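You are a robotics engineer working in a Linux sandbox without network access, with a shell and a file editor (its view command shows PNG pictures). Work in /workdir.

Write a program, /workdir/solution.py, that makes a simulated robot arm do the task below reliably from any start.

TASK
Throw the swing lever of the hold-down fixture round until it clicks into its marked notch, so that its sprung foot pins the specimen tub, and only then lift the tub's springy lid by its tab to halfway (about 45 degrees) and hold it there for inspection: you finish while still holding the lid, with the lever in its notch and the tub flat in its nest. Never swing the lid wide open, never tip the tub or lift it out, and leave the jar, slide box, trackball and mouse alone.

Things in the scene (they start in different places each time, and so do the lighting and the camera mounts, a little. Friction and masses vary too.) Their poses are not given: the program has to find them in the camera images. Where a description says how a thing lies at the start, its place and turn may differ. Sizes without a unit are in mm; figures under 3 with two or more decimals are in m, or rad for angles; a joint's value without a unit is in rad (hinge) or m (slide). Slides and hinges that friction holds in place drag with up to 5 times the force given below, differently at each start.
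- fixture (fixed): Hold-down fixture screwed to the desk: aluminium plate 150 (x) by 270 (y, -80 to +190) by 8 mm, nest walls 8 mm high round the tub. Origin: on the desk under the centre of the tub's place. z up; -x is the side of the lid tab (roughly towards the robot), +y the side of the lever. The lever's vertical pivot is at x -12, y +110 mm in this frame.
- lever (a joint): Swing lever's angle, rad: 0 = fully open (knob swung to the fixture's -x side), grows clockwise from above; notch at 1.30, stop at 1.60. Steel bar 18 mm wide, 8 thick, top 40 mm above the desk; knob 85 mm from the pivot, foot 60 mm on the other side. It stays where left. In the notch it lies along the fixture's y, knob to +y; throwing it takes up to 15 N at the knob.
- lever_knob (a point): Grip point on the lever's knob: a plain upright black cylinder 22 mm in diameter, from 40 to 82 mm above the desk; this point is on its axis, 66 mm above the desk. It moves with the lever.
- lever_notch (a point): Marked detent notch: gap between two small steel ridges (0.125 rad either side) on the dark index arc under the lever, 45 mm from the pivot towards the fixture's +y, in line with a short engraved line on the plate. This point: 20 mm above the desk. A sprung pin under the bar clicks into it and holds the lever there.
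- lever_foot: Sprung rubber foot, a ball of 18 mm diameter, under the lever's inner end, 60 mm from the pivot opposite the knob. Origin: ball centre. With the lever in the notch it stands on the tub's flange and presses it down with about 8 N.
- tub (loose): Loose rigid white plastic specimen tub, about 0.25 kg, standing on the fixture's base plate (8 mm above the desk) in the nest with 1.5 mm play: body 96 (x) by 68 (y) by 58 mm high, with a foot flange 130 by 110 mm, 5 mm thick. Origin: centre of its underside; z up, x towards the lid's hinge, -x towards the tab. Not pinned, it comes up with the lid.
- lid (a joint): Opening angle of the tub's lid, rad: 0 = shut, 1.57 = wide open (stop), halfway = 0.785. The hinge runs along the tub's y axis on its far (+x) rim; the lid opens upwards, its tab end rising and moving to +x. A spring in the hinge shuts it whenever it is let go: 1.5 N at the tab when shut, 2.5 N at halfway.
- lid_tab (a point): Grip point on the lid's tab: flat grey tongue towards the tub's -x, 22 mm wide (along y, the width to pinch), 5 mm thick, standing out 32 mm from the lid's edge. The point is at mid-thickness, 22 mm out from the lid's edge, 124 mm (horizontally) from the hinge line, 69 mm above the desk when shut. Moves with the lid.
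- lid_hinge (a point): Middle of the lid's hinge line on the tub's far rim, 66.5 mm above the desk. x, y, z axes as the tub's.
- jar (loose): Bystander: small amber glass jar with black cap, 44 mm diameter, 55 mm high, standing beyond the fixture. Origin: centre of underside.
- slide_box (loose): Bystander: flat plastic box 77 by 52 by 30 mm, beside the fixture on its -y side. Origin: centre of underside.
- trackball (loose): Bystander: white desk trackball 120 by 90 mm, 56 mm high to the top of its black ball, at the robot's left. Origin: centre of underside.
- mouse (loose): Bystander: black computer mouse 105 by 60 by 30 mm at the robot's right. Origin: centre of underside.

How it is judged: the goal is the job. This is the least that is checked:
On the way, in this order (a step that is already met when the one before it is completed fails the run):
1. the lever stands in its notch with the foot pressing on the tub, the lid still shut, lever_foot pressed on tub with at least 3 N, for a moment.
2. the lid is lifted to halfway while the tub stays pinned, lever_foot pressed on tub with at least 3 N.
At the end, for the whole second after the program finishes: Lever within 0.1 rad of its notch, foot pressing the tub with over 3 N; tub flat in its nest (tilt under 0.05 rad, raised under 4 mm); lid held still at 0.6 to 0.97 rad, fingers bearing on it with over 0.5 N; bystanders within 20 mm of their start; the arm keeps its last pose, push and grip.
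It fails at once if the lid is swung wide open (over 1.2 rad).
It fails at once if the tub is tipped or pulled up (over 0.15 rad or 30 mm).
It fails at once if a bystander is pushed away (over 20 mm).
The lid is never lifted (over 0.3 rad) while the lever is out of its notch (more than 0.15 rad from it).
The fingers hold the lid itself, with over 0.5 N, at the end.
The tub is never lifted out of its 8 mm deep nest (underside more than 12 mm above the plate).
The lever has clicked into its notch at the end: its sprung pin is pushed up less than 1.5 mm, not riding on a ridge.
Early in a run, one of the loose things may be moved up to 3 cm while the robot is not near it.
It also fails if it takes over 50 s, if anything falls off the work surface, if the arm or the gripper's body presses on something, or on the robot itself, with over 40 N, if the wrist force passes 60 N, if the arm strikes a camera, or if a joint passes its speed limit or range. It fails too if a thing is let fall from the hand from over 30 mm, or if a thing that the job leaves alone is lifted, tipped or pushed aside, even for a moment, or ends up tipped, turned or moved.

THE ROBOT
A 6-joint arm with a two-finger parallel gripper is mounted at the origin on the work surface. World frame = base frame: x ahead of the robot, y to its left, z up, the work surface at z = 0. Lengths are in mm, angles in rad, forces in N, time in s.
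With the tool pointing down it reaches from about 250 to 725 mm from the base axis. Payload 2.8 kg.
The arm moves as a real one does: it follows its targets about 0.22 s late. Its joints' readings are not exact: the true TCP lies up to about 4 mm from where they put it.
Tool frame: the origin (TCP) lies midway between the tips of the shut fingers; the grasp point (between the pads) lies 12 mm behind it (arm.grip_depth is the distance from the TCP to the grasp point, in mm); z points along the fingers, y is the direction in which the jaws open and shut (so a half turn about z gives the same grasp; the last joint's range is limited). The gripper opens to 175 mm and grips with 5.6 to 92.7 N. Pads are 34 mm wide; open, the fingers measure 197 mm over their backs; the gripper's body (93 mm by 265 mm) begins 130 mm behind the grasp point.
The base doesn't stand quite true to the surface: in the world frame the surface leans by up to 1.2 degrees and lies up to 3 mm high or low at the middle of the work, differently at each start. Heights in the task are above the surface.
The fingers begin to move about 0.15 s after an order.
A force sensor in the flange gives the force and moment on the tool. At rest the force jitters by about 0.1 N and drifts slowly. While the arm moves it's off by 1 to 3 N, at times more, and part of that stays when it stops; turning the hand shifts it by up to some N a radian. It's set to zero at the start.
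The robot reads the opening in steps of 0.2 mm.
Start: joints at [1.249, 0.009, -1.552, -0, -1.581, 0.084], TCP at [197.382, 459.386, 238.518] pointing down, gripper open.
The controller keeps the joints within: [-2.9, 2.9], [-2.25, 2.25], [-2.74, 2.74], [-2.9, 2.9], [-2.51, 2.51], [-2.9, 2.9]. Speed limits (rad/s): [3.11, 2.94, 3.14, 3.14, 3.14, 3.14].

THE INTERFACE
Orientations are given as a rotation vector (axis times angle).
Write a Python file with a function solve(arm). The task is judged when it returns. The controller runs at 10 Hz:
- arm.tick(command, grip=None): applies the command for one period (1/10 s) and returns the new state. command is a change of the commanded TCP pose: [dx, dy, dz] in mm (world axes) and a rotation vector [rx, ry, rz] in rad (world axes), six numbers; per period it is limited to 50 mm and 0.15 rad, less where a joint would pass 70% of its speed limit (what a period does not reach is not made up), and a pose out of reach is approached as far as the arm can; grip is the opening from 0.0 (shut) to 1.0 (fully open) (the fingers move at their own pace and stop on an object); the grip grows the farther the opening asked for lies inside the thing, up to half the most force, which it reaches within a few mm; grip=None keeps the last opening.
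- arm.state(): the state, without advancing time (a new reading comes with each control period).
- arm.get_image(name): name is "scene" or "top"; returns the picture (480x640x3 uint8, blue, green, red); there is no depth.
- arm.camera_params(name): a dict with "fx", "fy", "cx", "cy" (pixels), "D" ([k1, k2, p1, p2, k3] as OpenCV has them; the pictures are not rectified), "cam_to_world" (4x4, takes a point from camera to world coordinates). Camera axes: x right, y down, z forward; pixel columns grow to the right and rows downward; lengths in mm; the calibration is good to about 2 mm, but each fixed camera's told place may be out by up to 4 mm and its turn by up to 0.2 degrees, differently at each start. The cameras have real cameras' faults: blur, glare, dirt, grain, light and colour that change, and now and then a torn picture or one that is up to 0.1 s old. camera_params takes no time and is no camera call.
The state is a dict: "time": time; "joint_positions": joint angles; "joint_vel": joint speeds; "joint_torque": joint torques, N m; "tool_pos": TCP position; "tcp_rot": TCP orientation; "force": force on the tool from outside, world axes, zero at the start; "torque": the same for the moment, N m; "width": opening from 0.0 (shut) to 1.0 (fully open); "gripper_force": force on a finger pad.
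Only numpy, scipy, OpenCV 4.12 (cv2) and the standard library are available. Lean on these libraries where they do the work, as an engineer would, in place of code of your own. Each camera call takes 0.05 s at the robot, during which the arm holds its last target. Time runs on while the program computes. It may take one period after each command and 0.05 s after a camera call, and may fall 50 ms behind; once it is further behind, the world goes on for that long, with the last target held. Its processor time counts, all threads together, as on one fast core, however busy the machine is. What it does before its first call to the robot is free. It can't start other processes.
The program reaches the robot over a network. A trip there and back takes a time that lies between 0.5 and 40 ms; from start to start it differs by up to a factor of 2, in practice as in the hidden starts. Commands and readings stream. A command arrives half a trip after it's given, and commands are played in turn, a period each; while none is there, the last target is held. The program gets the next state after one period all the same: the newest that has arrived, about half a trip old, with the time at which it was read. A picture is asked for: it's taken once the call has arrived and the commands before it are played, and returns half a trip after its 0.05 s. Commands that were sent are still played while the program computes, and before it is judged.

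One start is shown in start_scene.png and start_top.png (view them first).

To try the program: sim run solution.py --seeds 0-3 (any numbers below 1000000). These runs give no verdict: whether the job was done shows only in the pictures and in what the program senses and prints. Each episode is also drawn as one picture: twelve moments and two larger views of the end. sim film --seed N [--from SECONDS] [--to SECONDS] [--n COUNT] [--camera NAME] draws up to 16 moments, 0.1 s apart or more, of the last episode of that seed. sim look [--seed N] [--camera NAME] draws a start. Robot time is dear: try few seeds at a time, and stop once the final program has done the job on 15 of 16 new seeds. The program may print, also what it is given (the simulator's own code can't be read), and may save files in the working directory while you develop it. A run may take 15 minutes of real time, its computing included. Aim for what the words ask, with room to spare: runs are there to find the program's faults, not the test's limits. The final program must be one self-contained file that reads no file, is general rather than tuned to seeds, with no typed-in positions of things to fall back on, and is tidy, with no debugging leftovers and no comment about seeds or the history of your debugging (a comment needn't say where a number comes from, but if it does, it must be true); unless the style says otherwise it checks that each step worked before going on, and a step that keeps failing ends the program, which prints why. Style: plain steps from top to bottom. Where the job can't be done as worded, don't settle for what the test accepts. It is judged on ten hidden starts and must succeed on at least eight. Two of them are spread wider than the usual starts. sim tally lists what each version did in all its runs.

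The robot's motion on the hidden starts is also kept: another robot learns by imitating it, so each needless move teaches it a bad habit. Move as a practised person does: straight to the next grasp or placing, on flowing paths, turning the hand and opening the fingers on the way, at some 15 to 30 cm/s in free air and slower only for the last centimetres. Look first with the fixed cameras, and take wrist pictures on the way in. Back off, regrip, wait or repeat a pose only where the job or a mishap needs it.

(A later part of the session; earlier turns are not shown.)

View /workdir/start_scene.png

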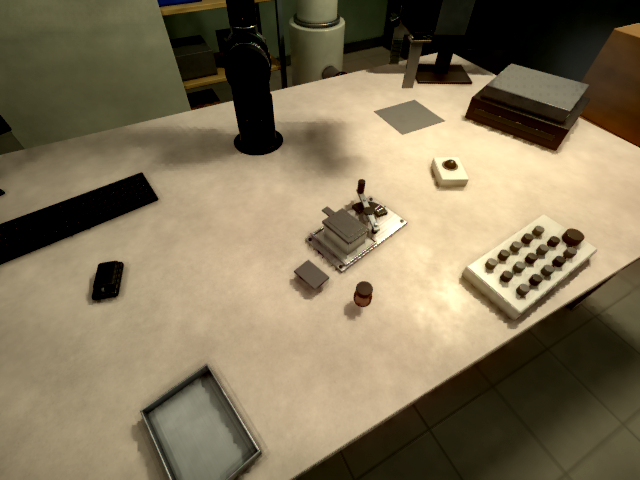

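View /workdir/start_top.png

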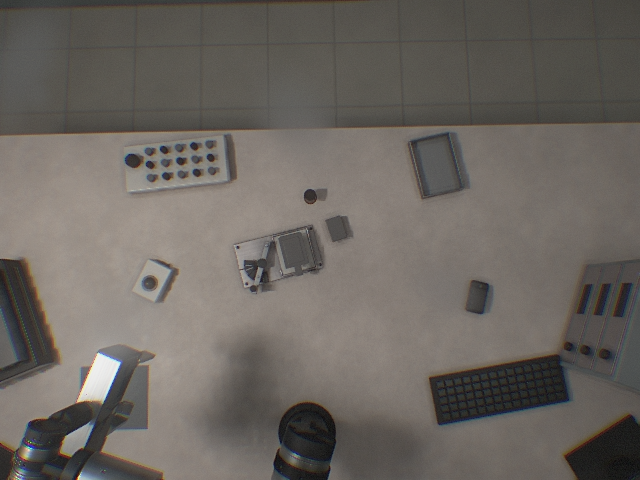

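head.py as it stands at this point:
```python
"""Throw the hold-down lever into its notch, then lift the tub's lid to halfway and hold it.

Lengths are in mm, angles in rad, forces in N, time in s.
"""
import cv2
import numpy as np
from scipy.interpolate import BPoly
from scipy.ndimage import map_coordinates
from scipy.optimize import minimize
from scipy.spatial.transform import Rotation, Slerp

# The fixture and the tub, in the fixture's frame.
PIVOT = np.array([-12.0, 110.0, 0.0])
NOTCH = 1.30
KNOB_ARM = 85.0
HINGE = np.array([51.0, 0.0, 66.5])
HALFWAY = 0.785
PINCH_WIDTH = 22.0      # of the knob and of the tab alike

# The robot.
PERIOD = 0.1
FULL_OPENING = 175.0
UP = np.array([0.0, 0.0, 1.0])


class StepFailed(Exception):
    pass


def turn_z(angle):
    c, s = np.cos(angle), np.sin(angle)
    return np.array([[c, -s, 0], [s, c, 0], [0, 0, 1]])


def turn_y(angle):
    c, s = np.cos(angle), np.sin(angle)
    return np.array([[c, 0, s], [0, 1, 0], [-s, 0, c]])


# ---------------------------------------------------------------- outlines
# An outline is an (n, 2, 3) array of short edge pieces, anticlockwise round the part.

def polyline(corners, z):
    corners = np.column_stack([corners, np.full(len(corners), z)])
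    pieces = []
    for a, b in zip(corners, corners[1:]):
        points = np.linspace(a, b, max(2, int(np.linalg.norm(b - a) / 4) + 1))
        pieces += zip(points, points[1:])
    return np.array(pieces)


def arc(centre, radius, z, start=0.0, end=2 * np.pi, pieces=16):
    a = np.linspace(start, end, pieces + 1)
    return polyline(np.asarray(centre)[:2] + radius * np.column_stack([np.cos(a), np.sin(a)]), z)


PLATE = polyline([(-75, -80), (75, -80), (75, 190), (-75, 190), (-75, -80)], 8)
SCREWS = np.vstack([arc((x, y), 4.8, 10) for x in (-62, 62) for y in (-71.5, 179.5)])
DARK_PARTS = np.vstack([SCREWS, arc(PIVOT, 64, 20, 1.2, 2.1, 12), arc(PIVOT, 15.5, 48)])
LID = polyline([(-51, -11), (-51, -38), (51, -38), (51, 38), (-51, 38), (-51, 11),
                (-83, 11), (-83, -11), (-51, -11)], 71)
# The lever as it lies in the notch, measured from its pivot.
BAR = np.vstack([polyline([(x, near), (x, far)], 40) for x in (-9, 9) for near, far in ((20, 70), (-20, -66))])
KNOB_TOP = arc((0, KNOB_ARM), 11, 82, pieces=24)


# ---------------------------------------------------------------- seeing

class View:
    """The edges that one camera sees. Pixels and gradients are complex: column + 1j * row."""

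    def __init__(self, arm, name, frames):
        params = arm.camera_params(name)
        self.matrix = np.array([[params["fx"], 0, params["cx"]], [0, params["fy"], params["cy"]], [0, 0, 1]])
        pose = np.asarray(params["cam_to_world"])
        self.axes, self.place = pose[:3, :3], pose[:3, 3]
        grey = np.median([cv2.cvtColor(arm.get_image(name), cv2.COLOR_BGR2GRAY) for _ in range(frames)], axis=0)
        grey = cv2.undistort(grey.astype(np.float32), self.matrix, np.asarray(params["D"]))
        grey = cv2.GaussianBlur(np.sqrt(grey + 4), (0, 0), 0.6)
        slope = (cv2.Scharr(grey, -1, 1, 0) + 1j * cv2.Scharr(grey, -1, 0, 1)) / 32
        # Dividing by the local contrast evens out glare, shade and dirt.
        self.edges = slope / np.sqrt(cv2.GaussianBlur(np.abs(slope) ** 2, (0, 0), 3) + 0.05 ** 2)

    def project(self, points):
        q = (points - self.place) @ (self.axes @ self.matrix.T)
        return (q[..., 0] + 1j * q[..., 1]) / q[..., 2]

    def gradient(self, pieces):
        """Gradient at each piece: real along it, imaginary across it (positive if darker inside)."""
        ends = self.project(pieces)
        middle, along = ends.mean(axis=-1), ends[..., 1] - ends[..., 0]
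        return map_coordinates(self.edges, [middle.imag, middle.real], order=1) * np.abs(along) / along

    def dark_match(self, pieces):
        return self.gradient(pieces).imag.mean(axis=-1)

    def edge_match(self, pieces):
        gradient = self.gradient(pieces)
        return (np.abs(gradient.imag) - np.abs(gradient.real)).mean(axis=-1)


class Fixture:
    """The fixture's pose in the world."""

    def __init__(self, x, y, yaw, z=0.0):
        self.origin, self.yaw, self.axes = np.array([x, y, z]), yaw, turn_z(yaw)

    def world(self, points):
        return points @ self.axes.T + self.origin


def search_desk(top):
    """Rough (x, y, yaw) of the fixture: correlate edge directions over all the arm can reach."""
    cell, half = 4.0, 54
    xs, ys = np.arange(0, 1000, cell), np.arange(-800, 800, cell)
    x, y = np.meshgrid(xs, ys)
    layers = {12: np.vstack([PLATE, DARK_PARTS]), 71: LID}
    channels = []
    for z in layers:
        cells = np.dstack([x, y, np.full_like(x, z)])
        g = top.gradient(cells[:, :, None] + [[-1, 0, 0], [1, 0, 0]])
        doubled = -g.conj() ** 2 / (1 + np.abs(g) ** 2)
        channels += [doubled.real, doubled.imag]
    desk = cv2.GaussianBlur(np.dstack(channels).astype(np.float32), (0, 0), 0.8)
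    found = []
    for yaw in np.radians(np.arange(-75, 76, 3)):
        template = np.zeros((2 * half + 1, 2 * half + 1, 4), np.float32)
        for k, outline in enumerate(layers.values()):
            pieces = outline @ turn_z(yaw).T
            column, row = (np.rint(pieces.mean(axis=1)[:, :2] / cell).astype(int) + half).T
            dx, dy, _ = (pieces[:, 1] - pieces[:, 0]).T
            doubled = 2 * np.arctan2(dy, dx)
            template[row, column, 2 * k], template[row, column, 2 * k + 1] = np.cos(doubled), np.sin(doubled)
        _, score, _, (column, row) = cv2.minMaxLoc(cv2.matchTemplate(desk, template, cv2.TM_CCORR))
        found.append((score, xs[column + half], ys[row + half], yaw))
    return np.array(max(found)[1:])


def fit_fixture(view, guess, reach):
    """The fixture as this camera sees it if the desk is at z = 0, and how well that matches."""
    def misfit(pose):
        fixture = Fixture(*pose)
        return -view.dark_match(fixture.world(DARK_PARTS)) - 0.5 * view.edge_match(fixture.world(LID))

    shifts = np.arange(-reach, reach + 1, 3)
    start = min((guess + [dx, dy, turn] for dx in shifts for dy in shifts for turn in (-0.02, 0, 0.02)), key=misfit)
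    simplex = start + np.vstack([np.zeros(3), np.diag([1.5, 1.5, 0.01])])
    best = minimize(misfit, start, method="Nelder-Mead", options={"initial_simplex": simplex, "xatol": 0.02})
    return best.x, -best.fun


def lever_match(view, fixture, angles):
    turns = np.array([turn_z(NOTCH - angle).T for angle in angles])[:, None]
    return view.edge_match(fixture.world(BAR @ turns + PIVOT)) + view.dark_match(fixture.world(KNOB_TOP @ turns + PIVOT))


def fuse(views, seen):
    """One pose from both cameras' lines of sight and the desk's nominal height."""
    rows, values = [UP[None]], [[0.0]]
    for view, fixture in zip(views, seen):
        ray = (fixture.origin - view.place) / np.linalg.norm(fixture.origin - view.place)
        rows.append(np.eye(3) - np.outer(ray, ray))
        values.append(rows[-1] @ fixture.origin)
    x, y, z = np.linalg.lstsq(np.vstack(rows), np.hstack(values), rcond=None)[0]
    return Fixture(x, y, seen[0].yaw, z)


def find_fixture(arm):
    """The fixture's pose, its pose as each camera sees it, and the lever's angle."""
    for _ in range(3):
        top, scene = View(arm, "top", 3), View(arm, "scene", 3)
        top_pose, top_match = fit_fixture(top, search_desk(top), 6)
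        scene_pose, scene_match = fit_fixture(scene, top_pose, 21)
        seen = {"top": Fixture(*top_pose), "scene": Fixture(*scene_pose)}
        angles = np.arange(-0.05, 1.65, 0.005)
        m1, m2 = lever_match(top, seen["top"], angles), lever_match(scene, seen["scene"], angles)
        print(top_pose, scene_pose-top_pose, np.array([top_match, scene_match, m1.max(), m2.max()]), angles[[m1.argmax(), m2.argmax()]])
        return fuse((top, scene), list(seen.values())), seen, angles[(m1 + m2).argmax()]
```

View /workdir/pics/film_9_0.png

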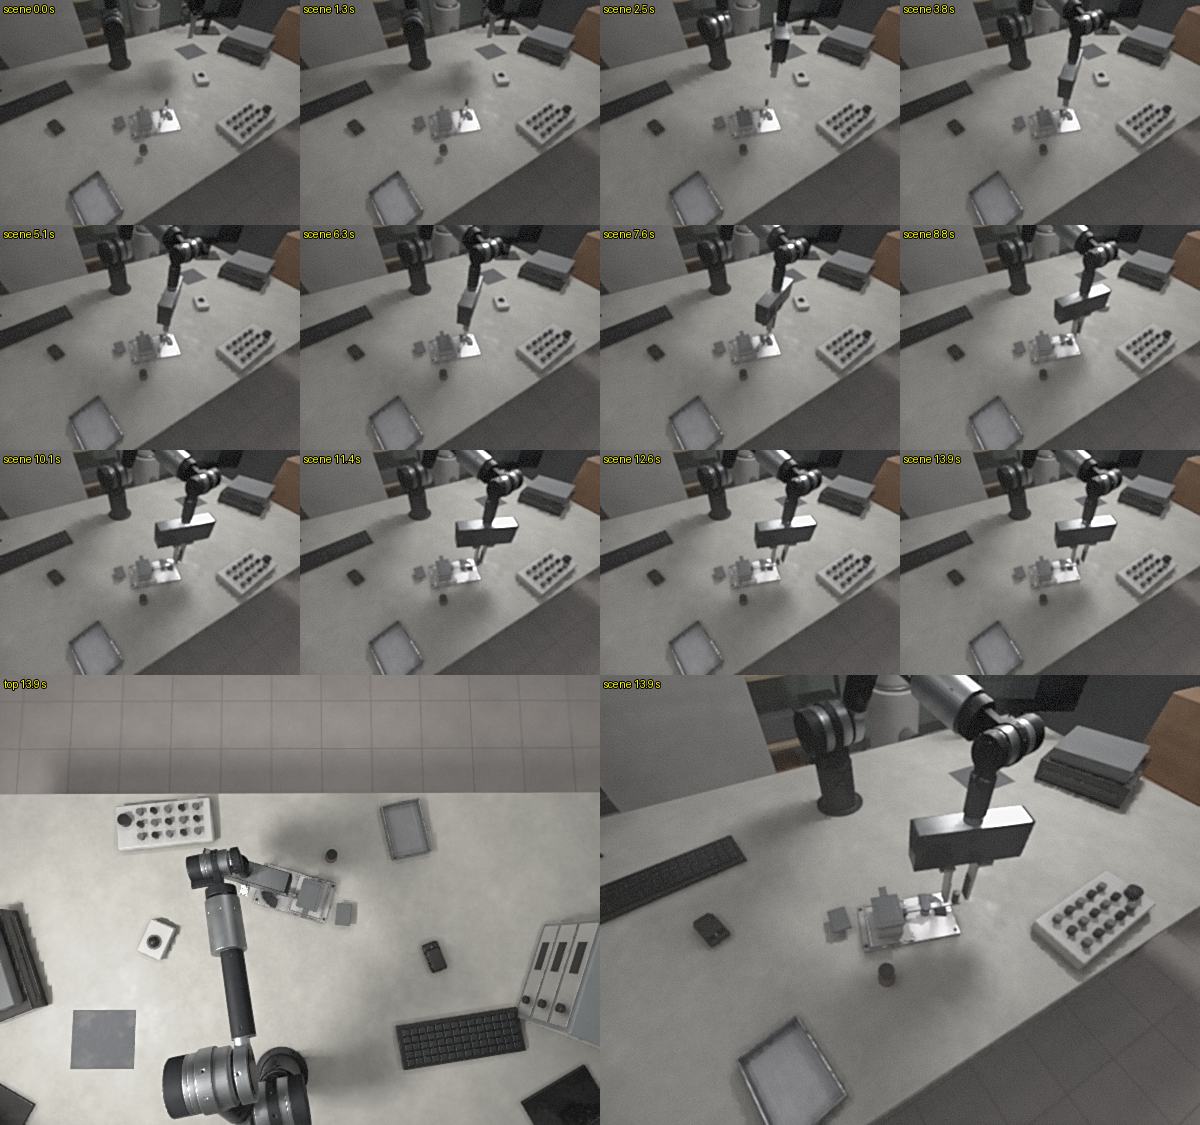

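```bash
cd /workdir; python3 - <<'E'
s=open('head.py').read()
s=s[:s.index('def lever_match')]
s=s.replace("KNOB_TOP = arc((0, KNOB_ARM), 11, 82, pieces=24)\n",'''# The knob's silhouette, seen from above and from -x.
KNOB = np.vstack([arc((0, 0), 11, 82, -np.pi / 2, np.pi / 2, 12),
                  [[(0, 11, z), (0, 11, z - 6)] for z in (78, 70, 62, 54)],
                  [[(0, -11, z - 6), (0, -11, z)] for z in (78, 70, 62, 54)]])
KNOB_TOP = arc((0, 0), 11, 82, pieces=24)
''')
s=s.replace("UP = np.array([0.0, 0.0, 1.0])\n",'''SENSOR_ARM = 0.28       # m from the force sensor to the pads
UP = np.array([0.0, 0.0, 1.0])
POINT_DOWN = np.diag([1.0, -1.0, -1.0])

# The plan.
KNOB_TIP_HEIGHT = 57.0  # fingertips well down the knob, yet clear of the bar
TAB_PINCH = np.array([-78.0, 0.0, 68.0])    # far enough out for the pads to clear the lid's edge
KNOB_OPENING = 52.0
TAB_OPENING = 38.0
TRIES = 3
''')
s+='''def see_lever(view, fixture, knob):
    """The lever's angle in one view, and how well it matches."""
    angles = np.arange(-0.05, 1.65, 0.005)
    dx, dy, _ = fixture.world(PIVOT) - view.place
    knob = knob @ turn_z(np.arctan2(dy, dx)).T
    turns = np.array([turn_z(NOTCH - angle).T for angle in angles])[:, None]
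    match = (view.edge_match(fixture.world(BAR @ turns + PIVOT))
             + view.dark_match(fixture.world([[0, KNOB_ARM, 0]] @ turns + PIVOT) + knob))
    return angles[match.argmax()], match.max()


def see_lid(view, fixture):
    """The lid's angle in one view, and how well it matches."""
    angles = np.arange(0, 1.3, 0.01)
    turns = np.array([turn_y(angle).T for angle in angles])[:, None]
    match = view.edge_match(fixture.world((LID - HINGE) @ turns + HINGE))
    return angles[match.argmax()], match.max()


def fuse(views, sightings):
    """One pose from the cameras' lines of sight and the desk's nominal height, turned as the first sees it."""
    rows, values = [UP[None]], [[0.0]]
    for view, fixture in zip(views, sightings):
        ray = unit(fixture.origin - view.place)
        rows.append(np.eye(3) - np.outer(ray, ray))
        values.append(rows[-1] @ fixture.origin)
    x, y, z = np.linalg.lstsq(np.vstack(rows), np.hstack(values), rcond=None)[0]
    return Fixture(x, y, sightings[0].yaw, z)


# ---------------------------------------------------------------- moving

class Hand:
    """Keeps the commanded pose (pos, axes) and the latest readings."""

    def __init__(self, arm):
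        self.arm, self.state = arm, arm.state()
        self.pos = self.actual
        self.axes = Rotation.from_rotvec(self.state["tcp_rot"]).as_matrix()

    @property
    def actual(self):
        return np.array(self.state["tool_pos"])

    @property
    def width(self):
        return self.state["width"] * FULL_OPENING

    @property
    def force(self):
        return np.array(self.state["force"])

    @property
    def side_force(self):
        """Force across the fingers in tool axes, taken from the moment, which drifts less than the force."""
        return np.cross(np.asarray(self.state["torque"]) @ self.axes, UP) / SENSOR_ARM

    @property
    def holding(self):
        return abs(self.width - PINCH_WIDTH) < 3 and self.state["gripper_force"] > 3

    def step(self, pos=None, axes=None, width=None):
        pos = self.pos if pos is None else pos
        axes = self.axes if axes is None else axes
        command = np.r_[pos - self.pos, Rotation.from_matrix(axes @ self.axes.T).as_rotvec()]
        self.state = self.arm.tick(command, None if width is None else width / FULL_OPENING)
        self.pos, self.axes = pos, axes
        if np.linalg.norm(self.force) > 45:
            self.arm.tick(np.r_[self.actual - self.pos, 0, 0, 0])
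            raise StepFailed("the hand met a force of over 45 N")

    def fly(self, controls, axes, width):
        """Sweep along a Bezier curve to the last control point, turning and setting the fingers on the way."""
        curve = BPoly(np.array([self.pos, *controls])[:, None], [0, 1])
        turn = Slerp([0, 1], Rotation.from_matrix([self.axes, axes]))
        grid = np.linspace(0, 1, 100)
        run = np.r_[0, np.cumsum(np.linalg.norm(np.diff(curve(grid), axis=0), axis=1))]
        for share in ease(max(run[-1] / 190, 0.8)):
            self.step(curve(np.interp(share * run[-1], run, grid)), turn(share).as_matrix(),
                      width if share > 0.2 else None)

    def settle(self):
        """Let the arm catch up with its target."""
        for _ in range(5):
            self.step()
            if np.linalg.norm(self.actual - self.pos) < 2.5:
                return

    def pinch(self, squeeze):
        """Close gradually, giving way towards the finger that touches first. True if the thing is held."""
        free = self.side_force
        width = min(self.width, PINCH_WIDTH + 18)
        for _ in range(18):
            push = (self.side_force - free)[1]
            width = max(width - np.interp(abs(push), [2, 12], [2.5, 0.7]), PINCH_WIDTH - squeeze)
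            self.step(self.pos + self.axes[:, 1] * np.clip(0.07 * push, -1.2, 1.2), width=width)
            if width == PINCH_WIDTH - squeeze and self.holding and self.width < PINCH_WIDTH + 0.3:
                break
        return self.holding

    def release(self, width):
        for _ in range(6):
            self.step(width=width)
            if self.width > PINCH_WIDTH + 2:
                return


def ease(duration):
    """Share of a move done after each period, starting and ending gently."""
    t = np.linspace(0, 1, int(np.ceil(duration / PERIOD)) + 1)[1:]
    return t * t * (3 - 2 * t)


def knob_pose(fixture, lever):
    """The hand on the knob, jaws along the bar."""
    axes = fixture.axes @ turn_z(NOTCH - lever)
    return fixture.world(PIVOT) + axes @ [0, KNOB_ARM, KNOB_TIP_HEIGHT], axes @ POINT_DOWN


# ---------------------------------------------------------------- the steps

def find_fixture(arm):
    """The fixture's pose, its pose as the scene camera sees it, and the lever's angle."""
    for _ in range(TRIES):
        top, scene = View(arm, "top", 3), View(arm, "scene", 3)
        top_pose, top_match = fit_fixture(top, search_desk(top), 6)
        scene_pose, scene_match = fit_fixture(scene, top_pose, 21)
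        in_top, in_scene = Fixture(*top_pose), Fixture(*scene_pose)
        top_lever, _ = see_lever(top, in_top, KNOB_TOP)
        scene_lever, _ = see_lever(scene, in_scene, KNOB)
        if top_match > 1.1 and scene_match > 0.8 and abs(top_lever - scene_lever) < 0.08:
            return fuse((top, scene), (in_top, in_scene)), in_scene, (top_lever + scene_lever) / 2
    raise StepFailed("the cameras do not show the fixture and its lever clearly")


def grip_knob(hand, fixture, lever):
    pos, axes = knob_pose(fixture, lever)
    leave = hand.pos + UP * max(0, 170 - hand.pos[2])
    hand.fly([leave, pos + 130 * UP, pos + 70 * UP, pos], axes, KNOB_OPENING)
    hand.settle()
    for _ in range(TRIES):
        if hand.pinch(squeeze=3):
            return
        hand.release(KNOB_OPENING)
    raise StepFailed("the fingers do not find the knob")


def throw_lever(hand, fixture, lever):
    """Swing the held knob to the notch. Returns the fixture's pose as the arm has felt it.

    The lever is much stiffer than the arm, so the hand's readings lie on the knob's
    true circle, whose centre corrects the errors of the cameras and of the arm.
    """
    seen_pivot, trail = fixture.world(PIVOT)[:2], [hand.actual[:2]]
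    height, weight = hand.actual[2], hand.force[2]

    def off_circle(shift):
        return np.r_[np.linalg.norm(trail - (seen_pivot + shift), axis=1) - KNOB_ARM, 0.05 * shift]

    for share in np.r_[ease(0.7 + 1.2 * abs(NOTCH - lever)), np.ones(15)]:
        shift = least_squares(off_circle, np.zeros(2)).x
        felt = Fixture(*(fixture.origin[:2] + shift), fixture.yaw, fixture.origin[2])
        x, y = ((trail - (seen_pivot + shift)) @ fixture.axes[:2, :2]).T
        swing = NOTCH + np.arctan2(x, y)
        to_go = (NOTCH - lever) - (swing[-1] - swing[0])
        if share == 1 and abs(to_go) < 0.008:
            break
        pos, axes = knob_pose(felt, swing[0] + share * (NOTCH - lever))
        height += 0.015 * hand.force[2]
        hand.step(np.r_[pos[:2], height], axes)
        trail.append(hand.actual[:2])
    hand.release(KNOB_OPENING)
    return felt


def reach_tab(hand, fixture):
    """Put the open fingers astride the tab, leaning back so as to end near upright once the lid is up."""
    lean = np.interp(np.linalg.norm(fixture.origin), [450, 700], [0.25, 0.6])
    axes = fixture.axes @ turn_y(-lean) @ POINT_DOWN
    pos = fixture.world(TAB_PINCH) + hand.arm.grip_depth * axes[:, 2]
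    leave = hand.pos + fixture.axes @ [-40, 0, 45]
    hand.fly([leave, leave, pos - 70 * axes[:, 2], pos - 50 * axes[:, 2], pos], axes, TAB_OPENING)


def lift_lid(hand, fixture):
    """Pinch the tab and turn it about the hinge to halfway. True if it is still held there."""
    free = hand.side_force
    if not hand.pinch(squeeze=1):
        return False
    hinge = fixture.world(HINGE)
    spoke, grip_axes = (hand.pos - hinge) @ fixture.axes, fixture.axes.T @ hand.axes
    for share in np.r_[ease(1.8), np.ones(4)]:
        push = hand.side_force - free
        spoke += [0.06 * (push[0] + 3), -0.06 * (push[1] + 0.7), 0]
        lid_axes = fixture.axes @ turn_y(share * HALFWAY)
        hand.step(hinge + lid_axes @ spoke, lid_axes @ grip_axes)
        if not hand.holding:
            return False
    return True


def do_job(arm):
    hand = Hand(arm)
    fixture, in_scene, lever = find_fixture(arm)

    for _ in range(TRIES):
        grip_knob(hand, fixture, lever)
        fixture = throw_lever(hand, fixture, lever)
        reach_tab(hand, fixture)
        lever, _ = see_lever(View(arm, "scene", 3), in_scene, KNOB)
        if abs(lever - NOTCH) < 0.05:
            break
    else:
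        raise StepFailed(f"the lever will not stay in its notch: it stands at {lever:.2f} rad")

    for _ in range(TRIES):
        hand.settle()
        if lift_lid(hand, fixture):
            break
        hand.release(TAB_OPENING)
        reach_tab(hand, fixture)
    else:
        raise StepFailed("the fingers cannot keep hold of the lid's tab")

    lid, _ = see_lid(View(arm, "scene", 3), in_scene)
    print(f"Holding the lid at {lid:.2f} rad, with the lever at {lever:.2f} rad.")


def solve(arm):
    try:
        do_job(arm)
    except StepFailed as why:
        print(f"Stopped: {why}.")
'''
s=s.replace("import minimize","import least_squares, minimize").replace("def turn_z","def unit(vector):\n    return vector / np.linalg.norm(vector)\n\n\ndef turn_z")
open('solution.py','w').write(s)
E
cat > wrap.txt <<'E'

import pickle,sys
np.set_printoptions(precision=3,suppress=True,linewidth=200)
_solve=solve;_D={'log':[],'img':[],'calls':[]};_ph=['']
def _w(name):
    f=globals()[name]
    def g(*a,**k):
        if name in('grip_knob','throw_lever','reach_tab','lift_lid'):_ph[0]=name
        r=f(*a,**k)
        if name in('see_lever','see_lid','fit_fixture'):_D['calls'].append((name,np.hstack([r] if np.isscalar(r) else r)))
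        if name in('fuse','throw_lever'):_D['calls'].append((name,np.r_[r.origin,r.yaw]))
        return r
    globals()[name]=g
for _n in('see_lever','see_lid','fit_fixture','fuse','grip_knob','throw_lever','reach_tab','lift_lid'):_w(_n)
class _A:
    def __init__(s,a):s.a=a;s.grip_depth=a.grip_depth;s.state=a.state;s.camera_params=a.camera_params;s.p=np.array(a.state()['tool_pos'])
    def get_image(s,n):
        im=s.a.get_image(n);_D['img'].append((n,_ph[0],im));return im
    def tick(s,c,g=None):
        st=s.a.tick(c,g);s.p=s.p+c[:3];_D['log'].append((_ph[0],s.p,g,st));return st
def solve(arm):
    a=_A(arm);_solve(a);_ph[0]='end'
    for i in range(10):a.tick(np.zeros(6))
    for i in range(3):a.get_image('scene')
    for n in('top','scene'):_D[n+'_p']=arm.camera_params(n)
    tag='%.2f'%_D['top_p']['cam_to_world'][0][3];print('tag',tag)
    pickle.dump(_D,open('data/r_%s.pkl'%tag,'wb'))
E
cat > go.sh <<'E'
cat solution.py wrap.txt > dev.py; sim run dev.py --seeds $1 | tee out.txt | grep -v -e printed: -e ' tag ' -e drawn | sed 's/(forces.*limit)//'
python3 - <<'P'
import re,os
for s,t in re.findall(r'seed (\d+): .*?tag (\S+)',open('out.txt').read(),re.S): os.rename(f'data/r_{t}.pkl',f'data/run{s}.pkl')
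P
E
cat > show.py <<'E'
import pickle,sys,numpy as np
from scipy.spatial.transform import Rotation as R
from solution import turn_z
np.set_printoptions(precision=3,suppress=True,linewidth=200)
D=pickle.load(open(f'data/run{sys.argv[1]}.pkl','rb'))
for c in D['calls']:print(*c)
f=dict(D['calls'])['fuse'];A=turn_z(f[3]);F=lambda v,p=1:' '.join(f'%6.{p}f'%x for x in v)
for ph,p,g,s in D['log']:
    if len(sys.argv)>2 and ph not in sys.argv[2:]:continue
    M=R.from_rotvec(s['tcp_rot']).as_matrix()
    print(ph[:5],'%5.2f'%s['time'],F((s['tool_pos']-f[:3])@A),'|e',F((p-s['tool_pos'])@A),'|F',F(s['force']@A),'|S',F(np.cross(s['torque']@M,[0,0,1])[:2]/.28),'|w',F([(g or 0)*175,s['width']*175,s['gripper_force']]))
q=np.array([l[3]['joint_positions'] for l in D['log']]);print(q.min(0),q.max(0))
E
bash go.sh 1-1; python3 show.py 1
```

```text
seed 1: ran (14.32 s, 0.61 s of it while the program computed)
  peaks : {'wrist_N': 15.45, 'joint_speed': 0.29}
    Holding the lid at 0.74 rad, with the lever at 1.31 rad.
1 run
fit_fixture [486.97  166.584   0.271   1.871]
fit_fixture [490.762 158.233   0.268   1.344]
see_lever [0.26  2.382]
see_lever [0.255 2.581]
fuse [487.207 163.921  -1.801   0.271]
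throw_lever [489.231 161.606  -1.801   0.271]
see_lever [1.31  2.161]
see_lid [0.74  0.729]
grip_  1.10 -200.4  362.0  239.7 |e    1.4   -2.5   -0.6 |F   -0.2    0.1   -0.0 |S    0.0   -0.0 |w    0.0  175.1    0.0
grip_  1.20 -200.3  362.0  240.1 |e    5.2   -9.6   -3.0 |F   -0.1    1.2    0.5 |S    0.2   -0.2 |w    0.0  175.1    0.0
grip_  1.30 -199.1  359.1  239.8 |e   10.1  -17.8   -6.0 |F   -0.6    1.5    1.9 |S    0.1   -0.3 |w    0.0  175.1    0.0
grip_  1.40 -195.4  352.5  237.7 |e   14.3  -25.7   -8.4 |F    0.2    1.0    0.2 |S    0.1   -0.2 |w    0.0  175.1    0.0
grip_  1.50 -189.4  342.1  234.5 |e   17.8  -32.6  -11.1 |F   -0.2    1.3   -0.1 |S    0.1   -0.3 |w    0.0  175.1    0.0
grip_  1.60 -181.7  328.5  230.3 |e   20.7  -38.3  -14.1 |F   -0.3    2.3   -0.6 |S    0.1   -0.2 |w   52.0  175.1    0.0
grip_  1.70 -172.5  312.3  224.9 |e   23.0  -42.9  -17.4 |F   -1.0    0.7   -0.1 |S    0.1   -0.1 |w   52.0  172.1    0.0
grip_  1.80 -162.2  293.9  218.0 |e   24.5  -46.1  -20.7 |F   -0.5    2.2    1.1 |S    0.1   -0.1 |w   52.0  151.6    0.0
grip_  1.90 -151.0  273.9  209.8 |e   25.2  -47.6  -24.3 |F    1.2    0.7    1.1 |S    0.0   -0.1 |w   52.0  126.9    0.0
grip_  2.00 -139.3  253.1  200.0 |e   24.9  -47.4  -28.3 |F    0.6    1.0    0.2 |S    0.1   -0.0 |w   52.0  101.6    0.0
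grip_  2.10 -127.6  232.0  188.5 |e   23.4  -45.0  -32.8 |F    0.6    1.0    0.4 |S    0.0    0.0 |w   52.0   76.3    0.0
grip_  2.20 -116.4  211.7  175.3 |e   20.6  -40.0  -37.7 |F    2.1    0.7   -1.0 |S   -0.0    0.1 |w   52.0   56.0    0.0
grip_  2.30 -105.8  193.3  161.2 |e   15.9  -32.3  -43.5 |F    1.8    0.4    1.2 |S   -0.2    0.2 |w   52.0   52.5    0.0
grip_  2.40  -97.1  177.9  144.3 |e   10.3  -22.4  -46.0 |F    1.2   -0.7    1.7 |S   -0.2    0.3 |w   52.0   52.1    0.0
grip_  2.50  -91.0  166.3  125.4 |e    5.3  -12.9  -44.0 |F    1.5    0.4   -0.0 |S   -0.2    0.3 |w   52.0   52.1    0.0
grip_  2.60  -87.4  159.0  106.6 |e    1.9   -6.1  -38.4 |F    0.8    0.8   -0.2 |S   -0.1    0.2 |w   52.0   51.9    0.0
grip_  2.70  -85.7  155.1   89.8 |e    0.3   -2.2  -29.9 |F    0.7    0.2    0.3 |S   -0.1    0.2 |w   52.0   51.9    0.0
grip_  2.80  -85.0  153.5   76.3 |e   -0.4   -0.6  -19.3 |F    0.9    0.6    0.2 |S   -0.0    0.1 |w   52.0   51.9    0.0
grip_  2.90  -85.0  153.1   66.6 |e   -0.4   -0.2   -9.6 |F    0.1    1.4   -0.9 |S   -0.0   -0.0 |w    0.0   51.9    0.0
grip_  3.00  -85.1  153.0   61.5 |e   -0.3   -0.2   -4.5 |F    0.1    0.5   -0.4 |S   -0.0   -0.1 |w    0.0   51.9    0.0
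grip_  3.10  -84.9  153.1   59.5 |e   -0.5   -0.3   -2.5 |F    0.4    1.2    0.3 |S    0.0   -0.0 |w    0.0   51.9    0.0
grip_  3.20  -84.8  153.2   58.8 |e   -0.7   -0.4   -1.8 |F    1.3    0.9    0.4 |S   -0.0    0.0 |w    0.0   51.9    0.0
grip_  3.30  -84.8  153.2   58.3 |e   -0.6   -0.3   -1.3 |F    0.5    0.5    0.4 |S    0.0   -0.1 |w   37.5   51.9    0.0
grip_  3.40  -84.9  153.1   58.1 |e   -0.5   -0.3   -1.1 |F    0.6    0.9    0.9 |S    0.1    0.0 |w   35.0   49.1    0.0
grip_  3.50  -85.0  153.1   57.9 |e   -0.4   -0.2   -0.9 |F    1.0    1.3    0.2 |S    0.0    0.0 |w   32.5   37.8    0.0
grip_  3.60  -85.0  153.0   57.8 |e   -0.4   -0.2   -0.8 |F    1.4    1.2   -0.0 |S    0.0    0.0 |w   30.0   34.0    0.0
grip_  3.70  -85.1  153.0   57.7 |e   -0.4   -0.2   -0.7 |F    1.2    1.1   -0.0 |S    0.1    0.1 |w   27.5   31.4    0.0
grip_  3.80  -85.1  153.0   57.7 |e   -0.3   -0.2   -0.7 |F    1.5    1.4   -0.1 |S    0.0   -0.0 |w   25.0   29.0    0.0
grip_  3.90  -85.0  152.9   57.7 |e   -0.4   -0.0   -0.7 |F    1.2    1.2   -0.2 |S    0.0    1.2 |w   22.5   26.4    0.9
grip_  4.00  -84.0  152.6   57.7 |e   -1.4    0.2   -0.7 |F   10.1   -7.0   -4.2 |S   -2.6   11.3 |w   20.0   24.0    6.1
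grip_  4.10  -83.0  152.1   57.7 |e   -1.7    0.3   -0.7 |F   10.6   -7.6   -6.1 |S   -2.5   11.2 |w   19.2   21.8   23.8
grip_  4.20  -83.0  152.1   57.6 |e   -1.0   -0.0   -0.6 |F    8.1   -2.9    1.3 |S    0.4    6.2 |w   19.0   21.6   46.4
throw  4.30  -83.0  152.0   57.5 |e    0.3    0.6    0.1 |F    5.3    0.6    9.8 |S    1.8    2.9 |w    0.0   21.4   46.4
throw  4.40  -82.9  152.1   57.5 |e    1.2    2.1    0.3 |F   -1.3   -0.9   13.1 |S   -2.4   -1.5 |w    0.0   21.4   46.3
throw  4.50  -82.4  152.8   57.5 |e    2.3    3.8    0.4 |F   -2.0    0.4   12.2 |S   -1.5   -3.6 |w    0.0   21.4   46.3
throw  4.60  -81.5  154.1   57.5 |e    3.7    5.6    0.6 |F   -4.6    4.1   11.6 |S    0.4   -7.0 |w    0.0   21.4   46.3
throw  4.70  -80.1  156.3   57.5 |e    5.2    6.9    0.8 |F   -5.5    6.2    8.0 |S    1.7   -8.5 |w    0.0   21.4   46.2
throw  4.80  -77.9  159.2   57.5 |e    6.8    7.8    0.9 |F   -3.8    8.0    6.3 |S    2.8   -8.3 |w    0.0   21.4   46.2
throw  4.90  -74.9  162.8   57.5 |e    8.2    8.2    1.0 |F   -3.4    9.9    2.6 |S    4.4   -8.0 |w    0.0   21.4   46.2
throw  5.00  -71.3  166.7   57.5 |e    9.4    8.1    1.0 |F   -3.3   10.2    0.4 |S    5.6   -8.2 |w    0.0   21.4   46.2
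throw  5.10  -67.0  170.8   57.5 |e   10.4    7.8    1.1 |F   -0.8   12.0   -1.5 |S    5.8   -8.7 |w    0.0   21.4   46.2
throw  5.20  -62.1  174.8   57.4 |e   11.2    7.1    1.1 |F   -1.9   11.7   -1.9 |S    4.9   -8.9 |w    0.0   21.4   46.2
throw  5.30  -56.8  178.6   57.4 |e   11.8    6.2    1.1 |F   -2.7   10.0   -1.9 |S    4.1   -7.9 |w    0.0   21.4   46.2
throw  5.40  -51.3  181.8   57.3 |e   12.3    5.4    1.2 |F   -2.2    8.5   -2.5 |S    3.3   -6.9 |w    0.0   21.4   46.2
throw  5.50  -46.1  184.5   57.1 |e   13.0    4.5    1.3 |F   -0.5    1.5   -1.9 |S    1.6   -0.1 |w    0.0   21.4   46.2
throw  5.60  -40.2  187.0   57.0 |e   12.9    3.5    1.4 |F    0.3    0.6   -3.5 |S    1.8    3.1 |w    0.0   21.4   46.2
throw  5.70  -34.5  188.9   56.9 |e   12.3    2.5    1.4 |F    0.5   -3.1   -2.9 |S    2.0    4.6 |w    0.0   21.4   46.2
throw  5.80  -28.9  190.3   56.8 |e   11.3    1.6    1.5 |F    1.4   -3.0   -3.1 |S    2.1    4.8 |w    0.0   21.4   46.2
throw  5.90  -24.1  191.2   56.8 |e   10.3    1.0    1.5 |F   -0.7   -1.8   -1.6 |S    1.4    5.0 |w    0.0   21.4   46.2
throw  6.00  -19.3  191.8   56.7 |e    8.4    0.4    1.5 |F   -1.2   -3.6   -1.2 |S    2.0    5.1 |w    0.0   21.4   46.2
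throw  6.10  -15.2  192.1   56.6 |e    6.2    0.1    1.6 |F    0.2   -2.0   -2.3 |S    2.5    5.2 |w    0.0   21.4   46.2
throw  6.20  -12.1  192.2   56.6 |e    3.7   -0.0    1.6 |F    0.2   -1.4   -1.5 |S    3.0    5.3 |w    0.0   21.4   46.2
throw  6.30  -10.0  192.2   56.5 |e    1.6   -0.0    1.6 |F    1.0   -2.3   -2.3 |S    3.4    5.4 |w    0.0   21.4   46.3
throw  6.40   -9.2  192.2   56.5 |e    0.8   -0.0    1.6 |F    0.5   -2.3   -5.3 |S    3.8    5.3 |w    0.0   21.4   46.2
throw  6.50   -8.9  192.2   56.5 |e    0.5    0.0    1.5 |F    0.8   -2.9   -5.8 |S    3.2    4.8 |w    0.0   21.4   46.3
throw  6.60   -8.8  192.2   56.5 |e    0.4    0.0    1.5 |F    2.9   -2.5   -6.6 |S    4.6    4.7 |w   52.0   21.4   46.3
throw  6.70   -8.8  192.3   56.7 |e    0.4   -0.1    1.4 |F   -4.2    1.7    0.4 |S   -0.3   -0.5 |w   52.0   24.4    0.0
reach  6.80   -8.7  192.3   57.2 |e   -2.0   -0.1    3.4 |F   -2.7    0.8   -0.2 |S    0.0    0.0 |w    0.0   44.3    0.0
reach  6.90   -8.8  192.2   57.7 |e   -8.4   -0.2   10.2 |F   -2.4    0.9   -1.4 |S    0.0   -0.1 |w    0.0   51.0    0.0
reach  7.00  -10.5  191.7   61.0 |e  -16.6   -1.9   17.8 |F   -1.2    0.3   -0.7 |S    0.4    0.0 |w    0.0   51.9    0.0
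reach  7.10  -17.0  190.6   67.6 |e  -21.9  -10.8   22.4 |F   -2.7    1.7   -0.5 |S    0.1   -0.2 |w    0.0   51.9    0.0
reach  7.20  -26.6  187.0   77.3 |e  -22.4  -25.9   20.5 |F   -3.1    2.3   -0.8 |S   -0.0   -0.5 |w   38.0   51.9    0.0
reach  7.30  -37.1  177.7   87.5 |e  -20.2  -39.7   15.2 |F   -2.8   -0.0   -1.3 |S   -0.2   -0.1 |w   38.0   49.1    0.0
reach  7.40  -47.3  163.5   96.1 |e  -17.5  -50.8    9.5 |F   -3.2    1.9    0.2 |S   -0.7   -0.5 |w   38.0   39.4    0.0
reach  7.50  -56.0  143.0  102.1 |e  -15.3  -56.5    4.8 |F   -3.3    1.0    1.2 |S   -0.9   -0.2 |w   38.0   38.1    0.0
reach  7.60  -63.5  119.1  105.9 |e  -13.3  -58.6    0.5 |F   -3.7    1.6   -0.7 |S   -1.2   -0.2 |w   38.0   38.0    0.0
reach  7.70  -70.1   93.9  107.7 |e  -11.0  -57.9   -4.3 |F   -3.9    0.0    0.7 |S   -1.3   -0.0 |w   38.0   38.0    0.0
reach  7.80  -75.6   68.6  107.5 |e   -7.6  -54.1  -10.9 |F   -5.0    0.5    1.9 |S   -1.7    0.1 |w   38.0   38.0    0.0
reach  7.90  -79.6   44.7  104.6 |e   -1.8  -43.7  -21.1 |F   -4.6    0.7    0.6 |S   -1.9    0.3 |w   38.0   38.0    0.0
reach  8.00  -80.9   23.9   98.0 |e    3.7  -26.3  -28.4 |F   -4.6    0.4    0.6 |S   -2.1    0.5 |w   38.0   38.0    0.0
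reach  8.10  -80.0    9.7   87.2 |e    6.0  -12.4  -26.8 |F   -4.6   -0.5    0.4 |S   -2.2    0.5 |w   38.0   38.0    0.0
reach  8.20  -78.2    2.9   75.0 |e    5.4   -5.7  -17.9 |F   -3.6    1.5   -1.8 |S   -2.4    0.3 |w   38.0   38.0    0.0
reach  8.50  -72.8   -1.3   60.4 |e    0.0   -1.5   -3.3 |F   -3.5    0.7   -0.2 |S   -2.4    0.0 |w    0.0   38.0    0.0
reach  8.60  -72.5   -1.7   59.3 |e   -0.3   -1.1   -2.1 |F   -4.1    1.4   -0.6 |S   -2.4    0.0 |w    0.0   38.0    0.0
lift_  8.70  -72.5   -2.0   58.6 |e   -0.3   -0.8   -1.4 |F   -4.3    0.8   -0.4 |S   -2.5    0.0 |w   35.5   38.0    0.0
lift_  8.80  -72.5   -2.2   58.2 |e   -0.3   -0.6   -1.1 |F   -4.1    1.2   -0.6 |S   -2.4    0.0 |w   33.0   36.8    0.0
lift_  8.90  -72.5   -2.4   58.0 |e   -0.3   -0.4   -0.9 |F   -4.1    1.1    0.2 |S   -2.4   -0.0 |w   30.5   34.4    0.0
lift_  9.00  -72.6   -2.4   57.9 |e   -0.3   -0.3   -0.8 |F   -4.2    1.0   -0.0 |S   -2.4   -0.0 |w   28.0   31.8    0.0
lift_  9.10  -72.6   -2.5   57.9 |e   -0.3   -0.3   -0.7 |F   -4.2    1.0   -0.3 |S   -2.4   -0.1 |w   25.5   29.4    0.0
lift_  9.20  -72.6   -2.5   57.8 |e   -0.3   -0.3   -0.7 |F   -4.0    0.9   -0.3 |S   -2.4    0.0 |w   23.0   27.0    0.0
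lift_  9.30  -72.6   -2.9   57.8 |e   -0.3    0.1   -0.7 |F   -5.3   -3.0    1.0 |S   -3.5    4.5 |w   21.0   24.4    2.3
lift_  9.40  -72.5   -3.6   57.8 |e   -0.3    0.5   -0.7 |F   -7.1   -5.7    2.4 |S   -4.1    6.9 |w   21.0   22.1    3.5
lift_  9.50  -72.5   -3.8   57.8 |e   -0.3    0.3    0.2 |F   -7.5   -4.2    2.2 |S   -4.8    5.0 |w    0.0   21.6   27.4
lift_  9.60  -72.6   -4.3   57.4 |e   -0.3    0.5    3.1 |F   -5.4   -0.7    4.7 |S   -2.1    1.6 |w    0.0   21.6   27.6
lift_  9.70  -72.7   -4.2   58.2 |e   -0.1    0.2    6.3 |F   -2.3   -0.5   -1.8 |S   -1.4    1.5 |w    0.0   21.6   27.7
lift_  9.80  -72.9   -4.2   60.7 |e    0.3    0.0    8.8 |F   -4.2   -1.7   -1.5 |S   -1.9    1.9 |w    0.0   21.6   27.7
lift_  9.90  -73.0   -4.3   64.3 |e    0.9   -0.0   11.3 |F   -5.2    0.0   -2.7 |S   -3.1    0.8 |w    0.0   21.6   27.7
lift_ 10.00  -73.0   -4.4   68.9 |e    1.8    0.0   13.6 |F   -4.6    0.5   -2.4 |S   -3.7   -0.0 |w    0.0   21.6   27.7
lift_ 10.10  -72.8   -4.6   74.5 |e    2.9    0.2   15.3 |F   -5.9    0.5   -1.7 |S   -4.2   -0.5 |w    0.0   21.6   27.6
lift_ 10.20  -72.3   -4.6   81.0 |e    4.1    0.2   16.6 |F   -7.1    1.3   -0.8 |S   -4.8   -1.1 |w    0.0   21.6   27.6
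lift_ 10.30  -71.3   -4.6   88.1 |e    5.5    0.2   17.2 |F   -7.0    0.4   -0.9 |S   -5.2   -1.2 |w    0.0   21.6   27.6
lift_ 10.40  -69.8   -4.6   95.6 |e    6.7    0.2   17.3 |F   -8.4    0.9   -0.1 |S   -5.5   -1.1 |w    0.0   21.6   27.7
lift_ 10.50  -67.7   -4.6  103.2 |e    7.8    0.2   16.9 |F   -8.2    1.2    0.4 |S   -5.6   -0.9 |w    0.0   21.6   27.7
lift_ 10.60  -65.1   -4.6  110.8 |e    8.7    0.2   16.0 |F   -7.6    0.9    0.7 |S   -5.5   -0.8 |w    0.0   21.6   27.7
lift_ 10.70  -62.0   -4.6  118.1 |e    9.0    0.2   14.7 |F   -9.2    0.7    2.4 |S   -5.2   -0.5 |w    0.0   21.6   27.7
lift_ 10.80  -58.6   -4.6  124.7 |e    9.0    0.2   13.1 |F   -9.1    1.4    2.2 |S   -4.9   -0.4 |w    0.0   21.6   27.7
lift_ 10.90  -55.1   -4.6  130.7 |e    8.5    0.2   11.2 |F   -8.8    1.0    3.7 |S   -4.8   -0.4 |w    0.0   21.6   27.7
lift_ 11.00  -51.8   -4.6  135.8 |e    7.7    0.2    9.1 |F   -9.0   -0.2    3.9 |S   -5.1   -0.4 |w    0.0   21.6   27.7
lift_ 11.10  -48.9   -4.6  140.0 |e    6.4    0.2    6.8 |F   -9.6    1.1    4.6 |S   -5.3   -0.6 |w    0.0   21.6   27.7
lift_ 11.20  -46.6   -4.6  143.1 |e    4.6    0.2    4.4 |F  -10.0    0.9    6.5 |S   -5.9   -0.7 |w    0.0   21.6   27.7
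lift_ 11.30  -45.1   -4.6  145.1 |e    3.1    0.2    2.4 |F   -9.5    1.3    6.4 |S   -6.1   -0.9 |w    0.0   21.6   27.7
lift_ 11.40  -44.2   -4.6  146.2 |e    2.2    0.2    1.4 |F   -8.6    1.1    6.6 |S   -5.5   -0.9 |w    0.0   21.6   27.7
lift_ 11.50  -43.7   -4.6  146.8 |e    1.7    0.2    0.8 |F   -7.9    0.6    5.1 |S   -4.2   -0.6 |w    0.0   21.6   27.7
lift_ 11.60  -43.3   -4.6  147.1 |e    1.4    0.2    0.4 |F   -7.4    1.0    3.8 |S   -3.3   -0.5 |w    0.0   21.6   27.7
end 11.91  -43.1   -4.6  147.3 |e    1.2    0.2    0.2 |F   -7.3    0.4    3.0 |S   -3.0   -0.4 |w    0.0   21.6   27.7
end 12.01  -43.1   -4.6  147.3 |e    1.2    0.2    0.2 |F   -7.4    0.1    3.1 |S   -3.0   -0.4 |w    0.0   21.6   27.7
end 12.11  -43.1   -4.6  147.3 |e    1.2    0.2    0.2 |F   -7.6    0.0    3.0 |S   -3.0   -0.5 |w    0.0   21.6   27.7
end 12.21  -43.1   -4.6  147.3 |e    1.2    0.2    0.2 |F   -7.5    0.5    3.0 |S   -3.0   -0.4 |w    0.0   21.6   27.7
end 12.31  -43.1   -4.6  147.3 |e    1.2    0.2    0.2 |F   -7.4    0.4    2.9 |S   -3.0   -0.4 |w    0.0   21.6   27.7
end 12.41  -43.1   -4.6  147.3 |e    1.2    0.2    0.2 |F   -7.6    0.2    3.1 |S   -3.1   -0.3 |w    0.0   21.6   27.7
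end 12.51  -43.1   -4.6  147.3 |e    1.2    0.2    0.2 |F   -7.4    0.2    3.0 |S   -3.1   -0.4 |w    0.0   21.6   27.7
end 12.61  -43.1   -4.6  147.3 |e    1.2    0.2    0.2 |F   -7.4    0.4    3.2 |S   -3.0   -0.3 |w    0.0   21.6   27.7
end 12.71  -43.1   -4.6  147.3 |e    1.2    0.2    0.2 |F   -7.2    0.1    3.4 |S   -3.0   -0.4 |w    0.0   21.6   27.7
end 12.81  -43.1   -4.6  147.3 |e    1.2    0.2    0.2 |F   -7.4    0.4    3.2 |S   -3.0   -0.4 |w    0.0   21.6   27.7
[ 0.372 -0.5   -2.402 -0.096 -1.837 -0.555] [ 1.249  0.467 -1.282  0.044 -0.902  0.542]
```

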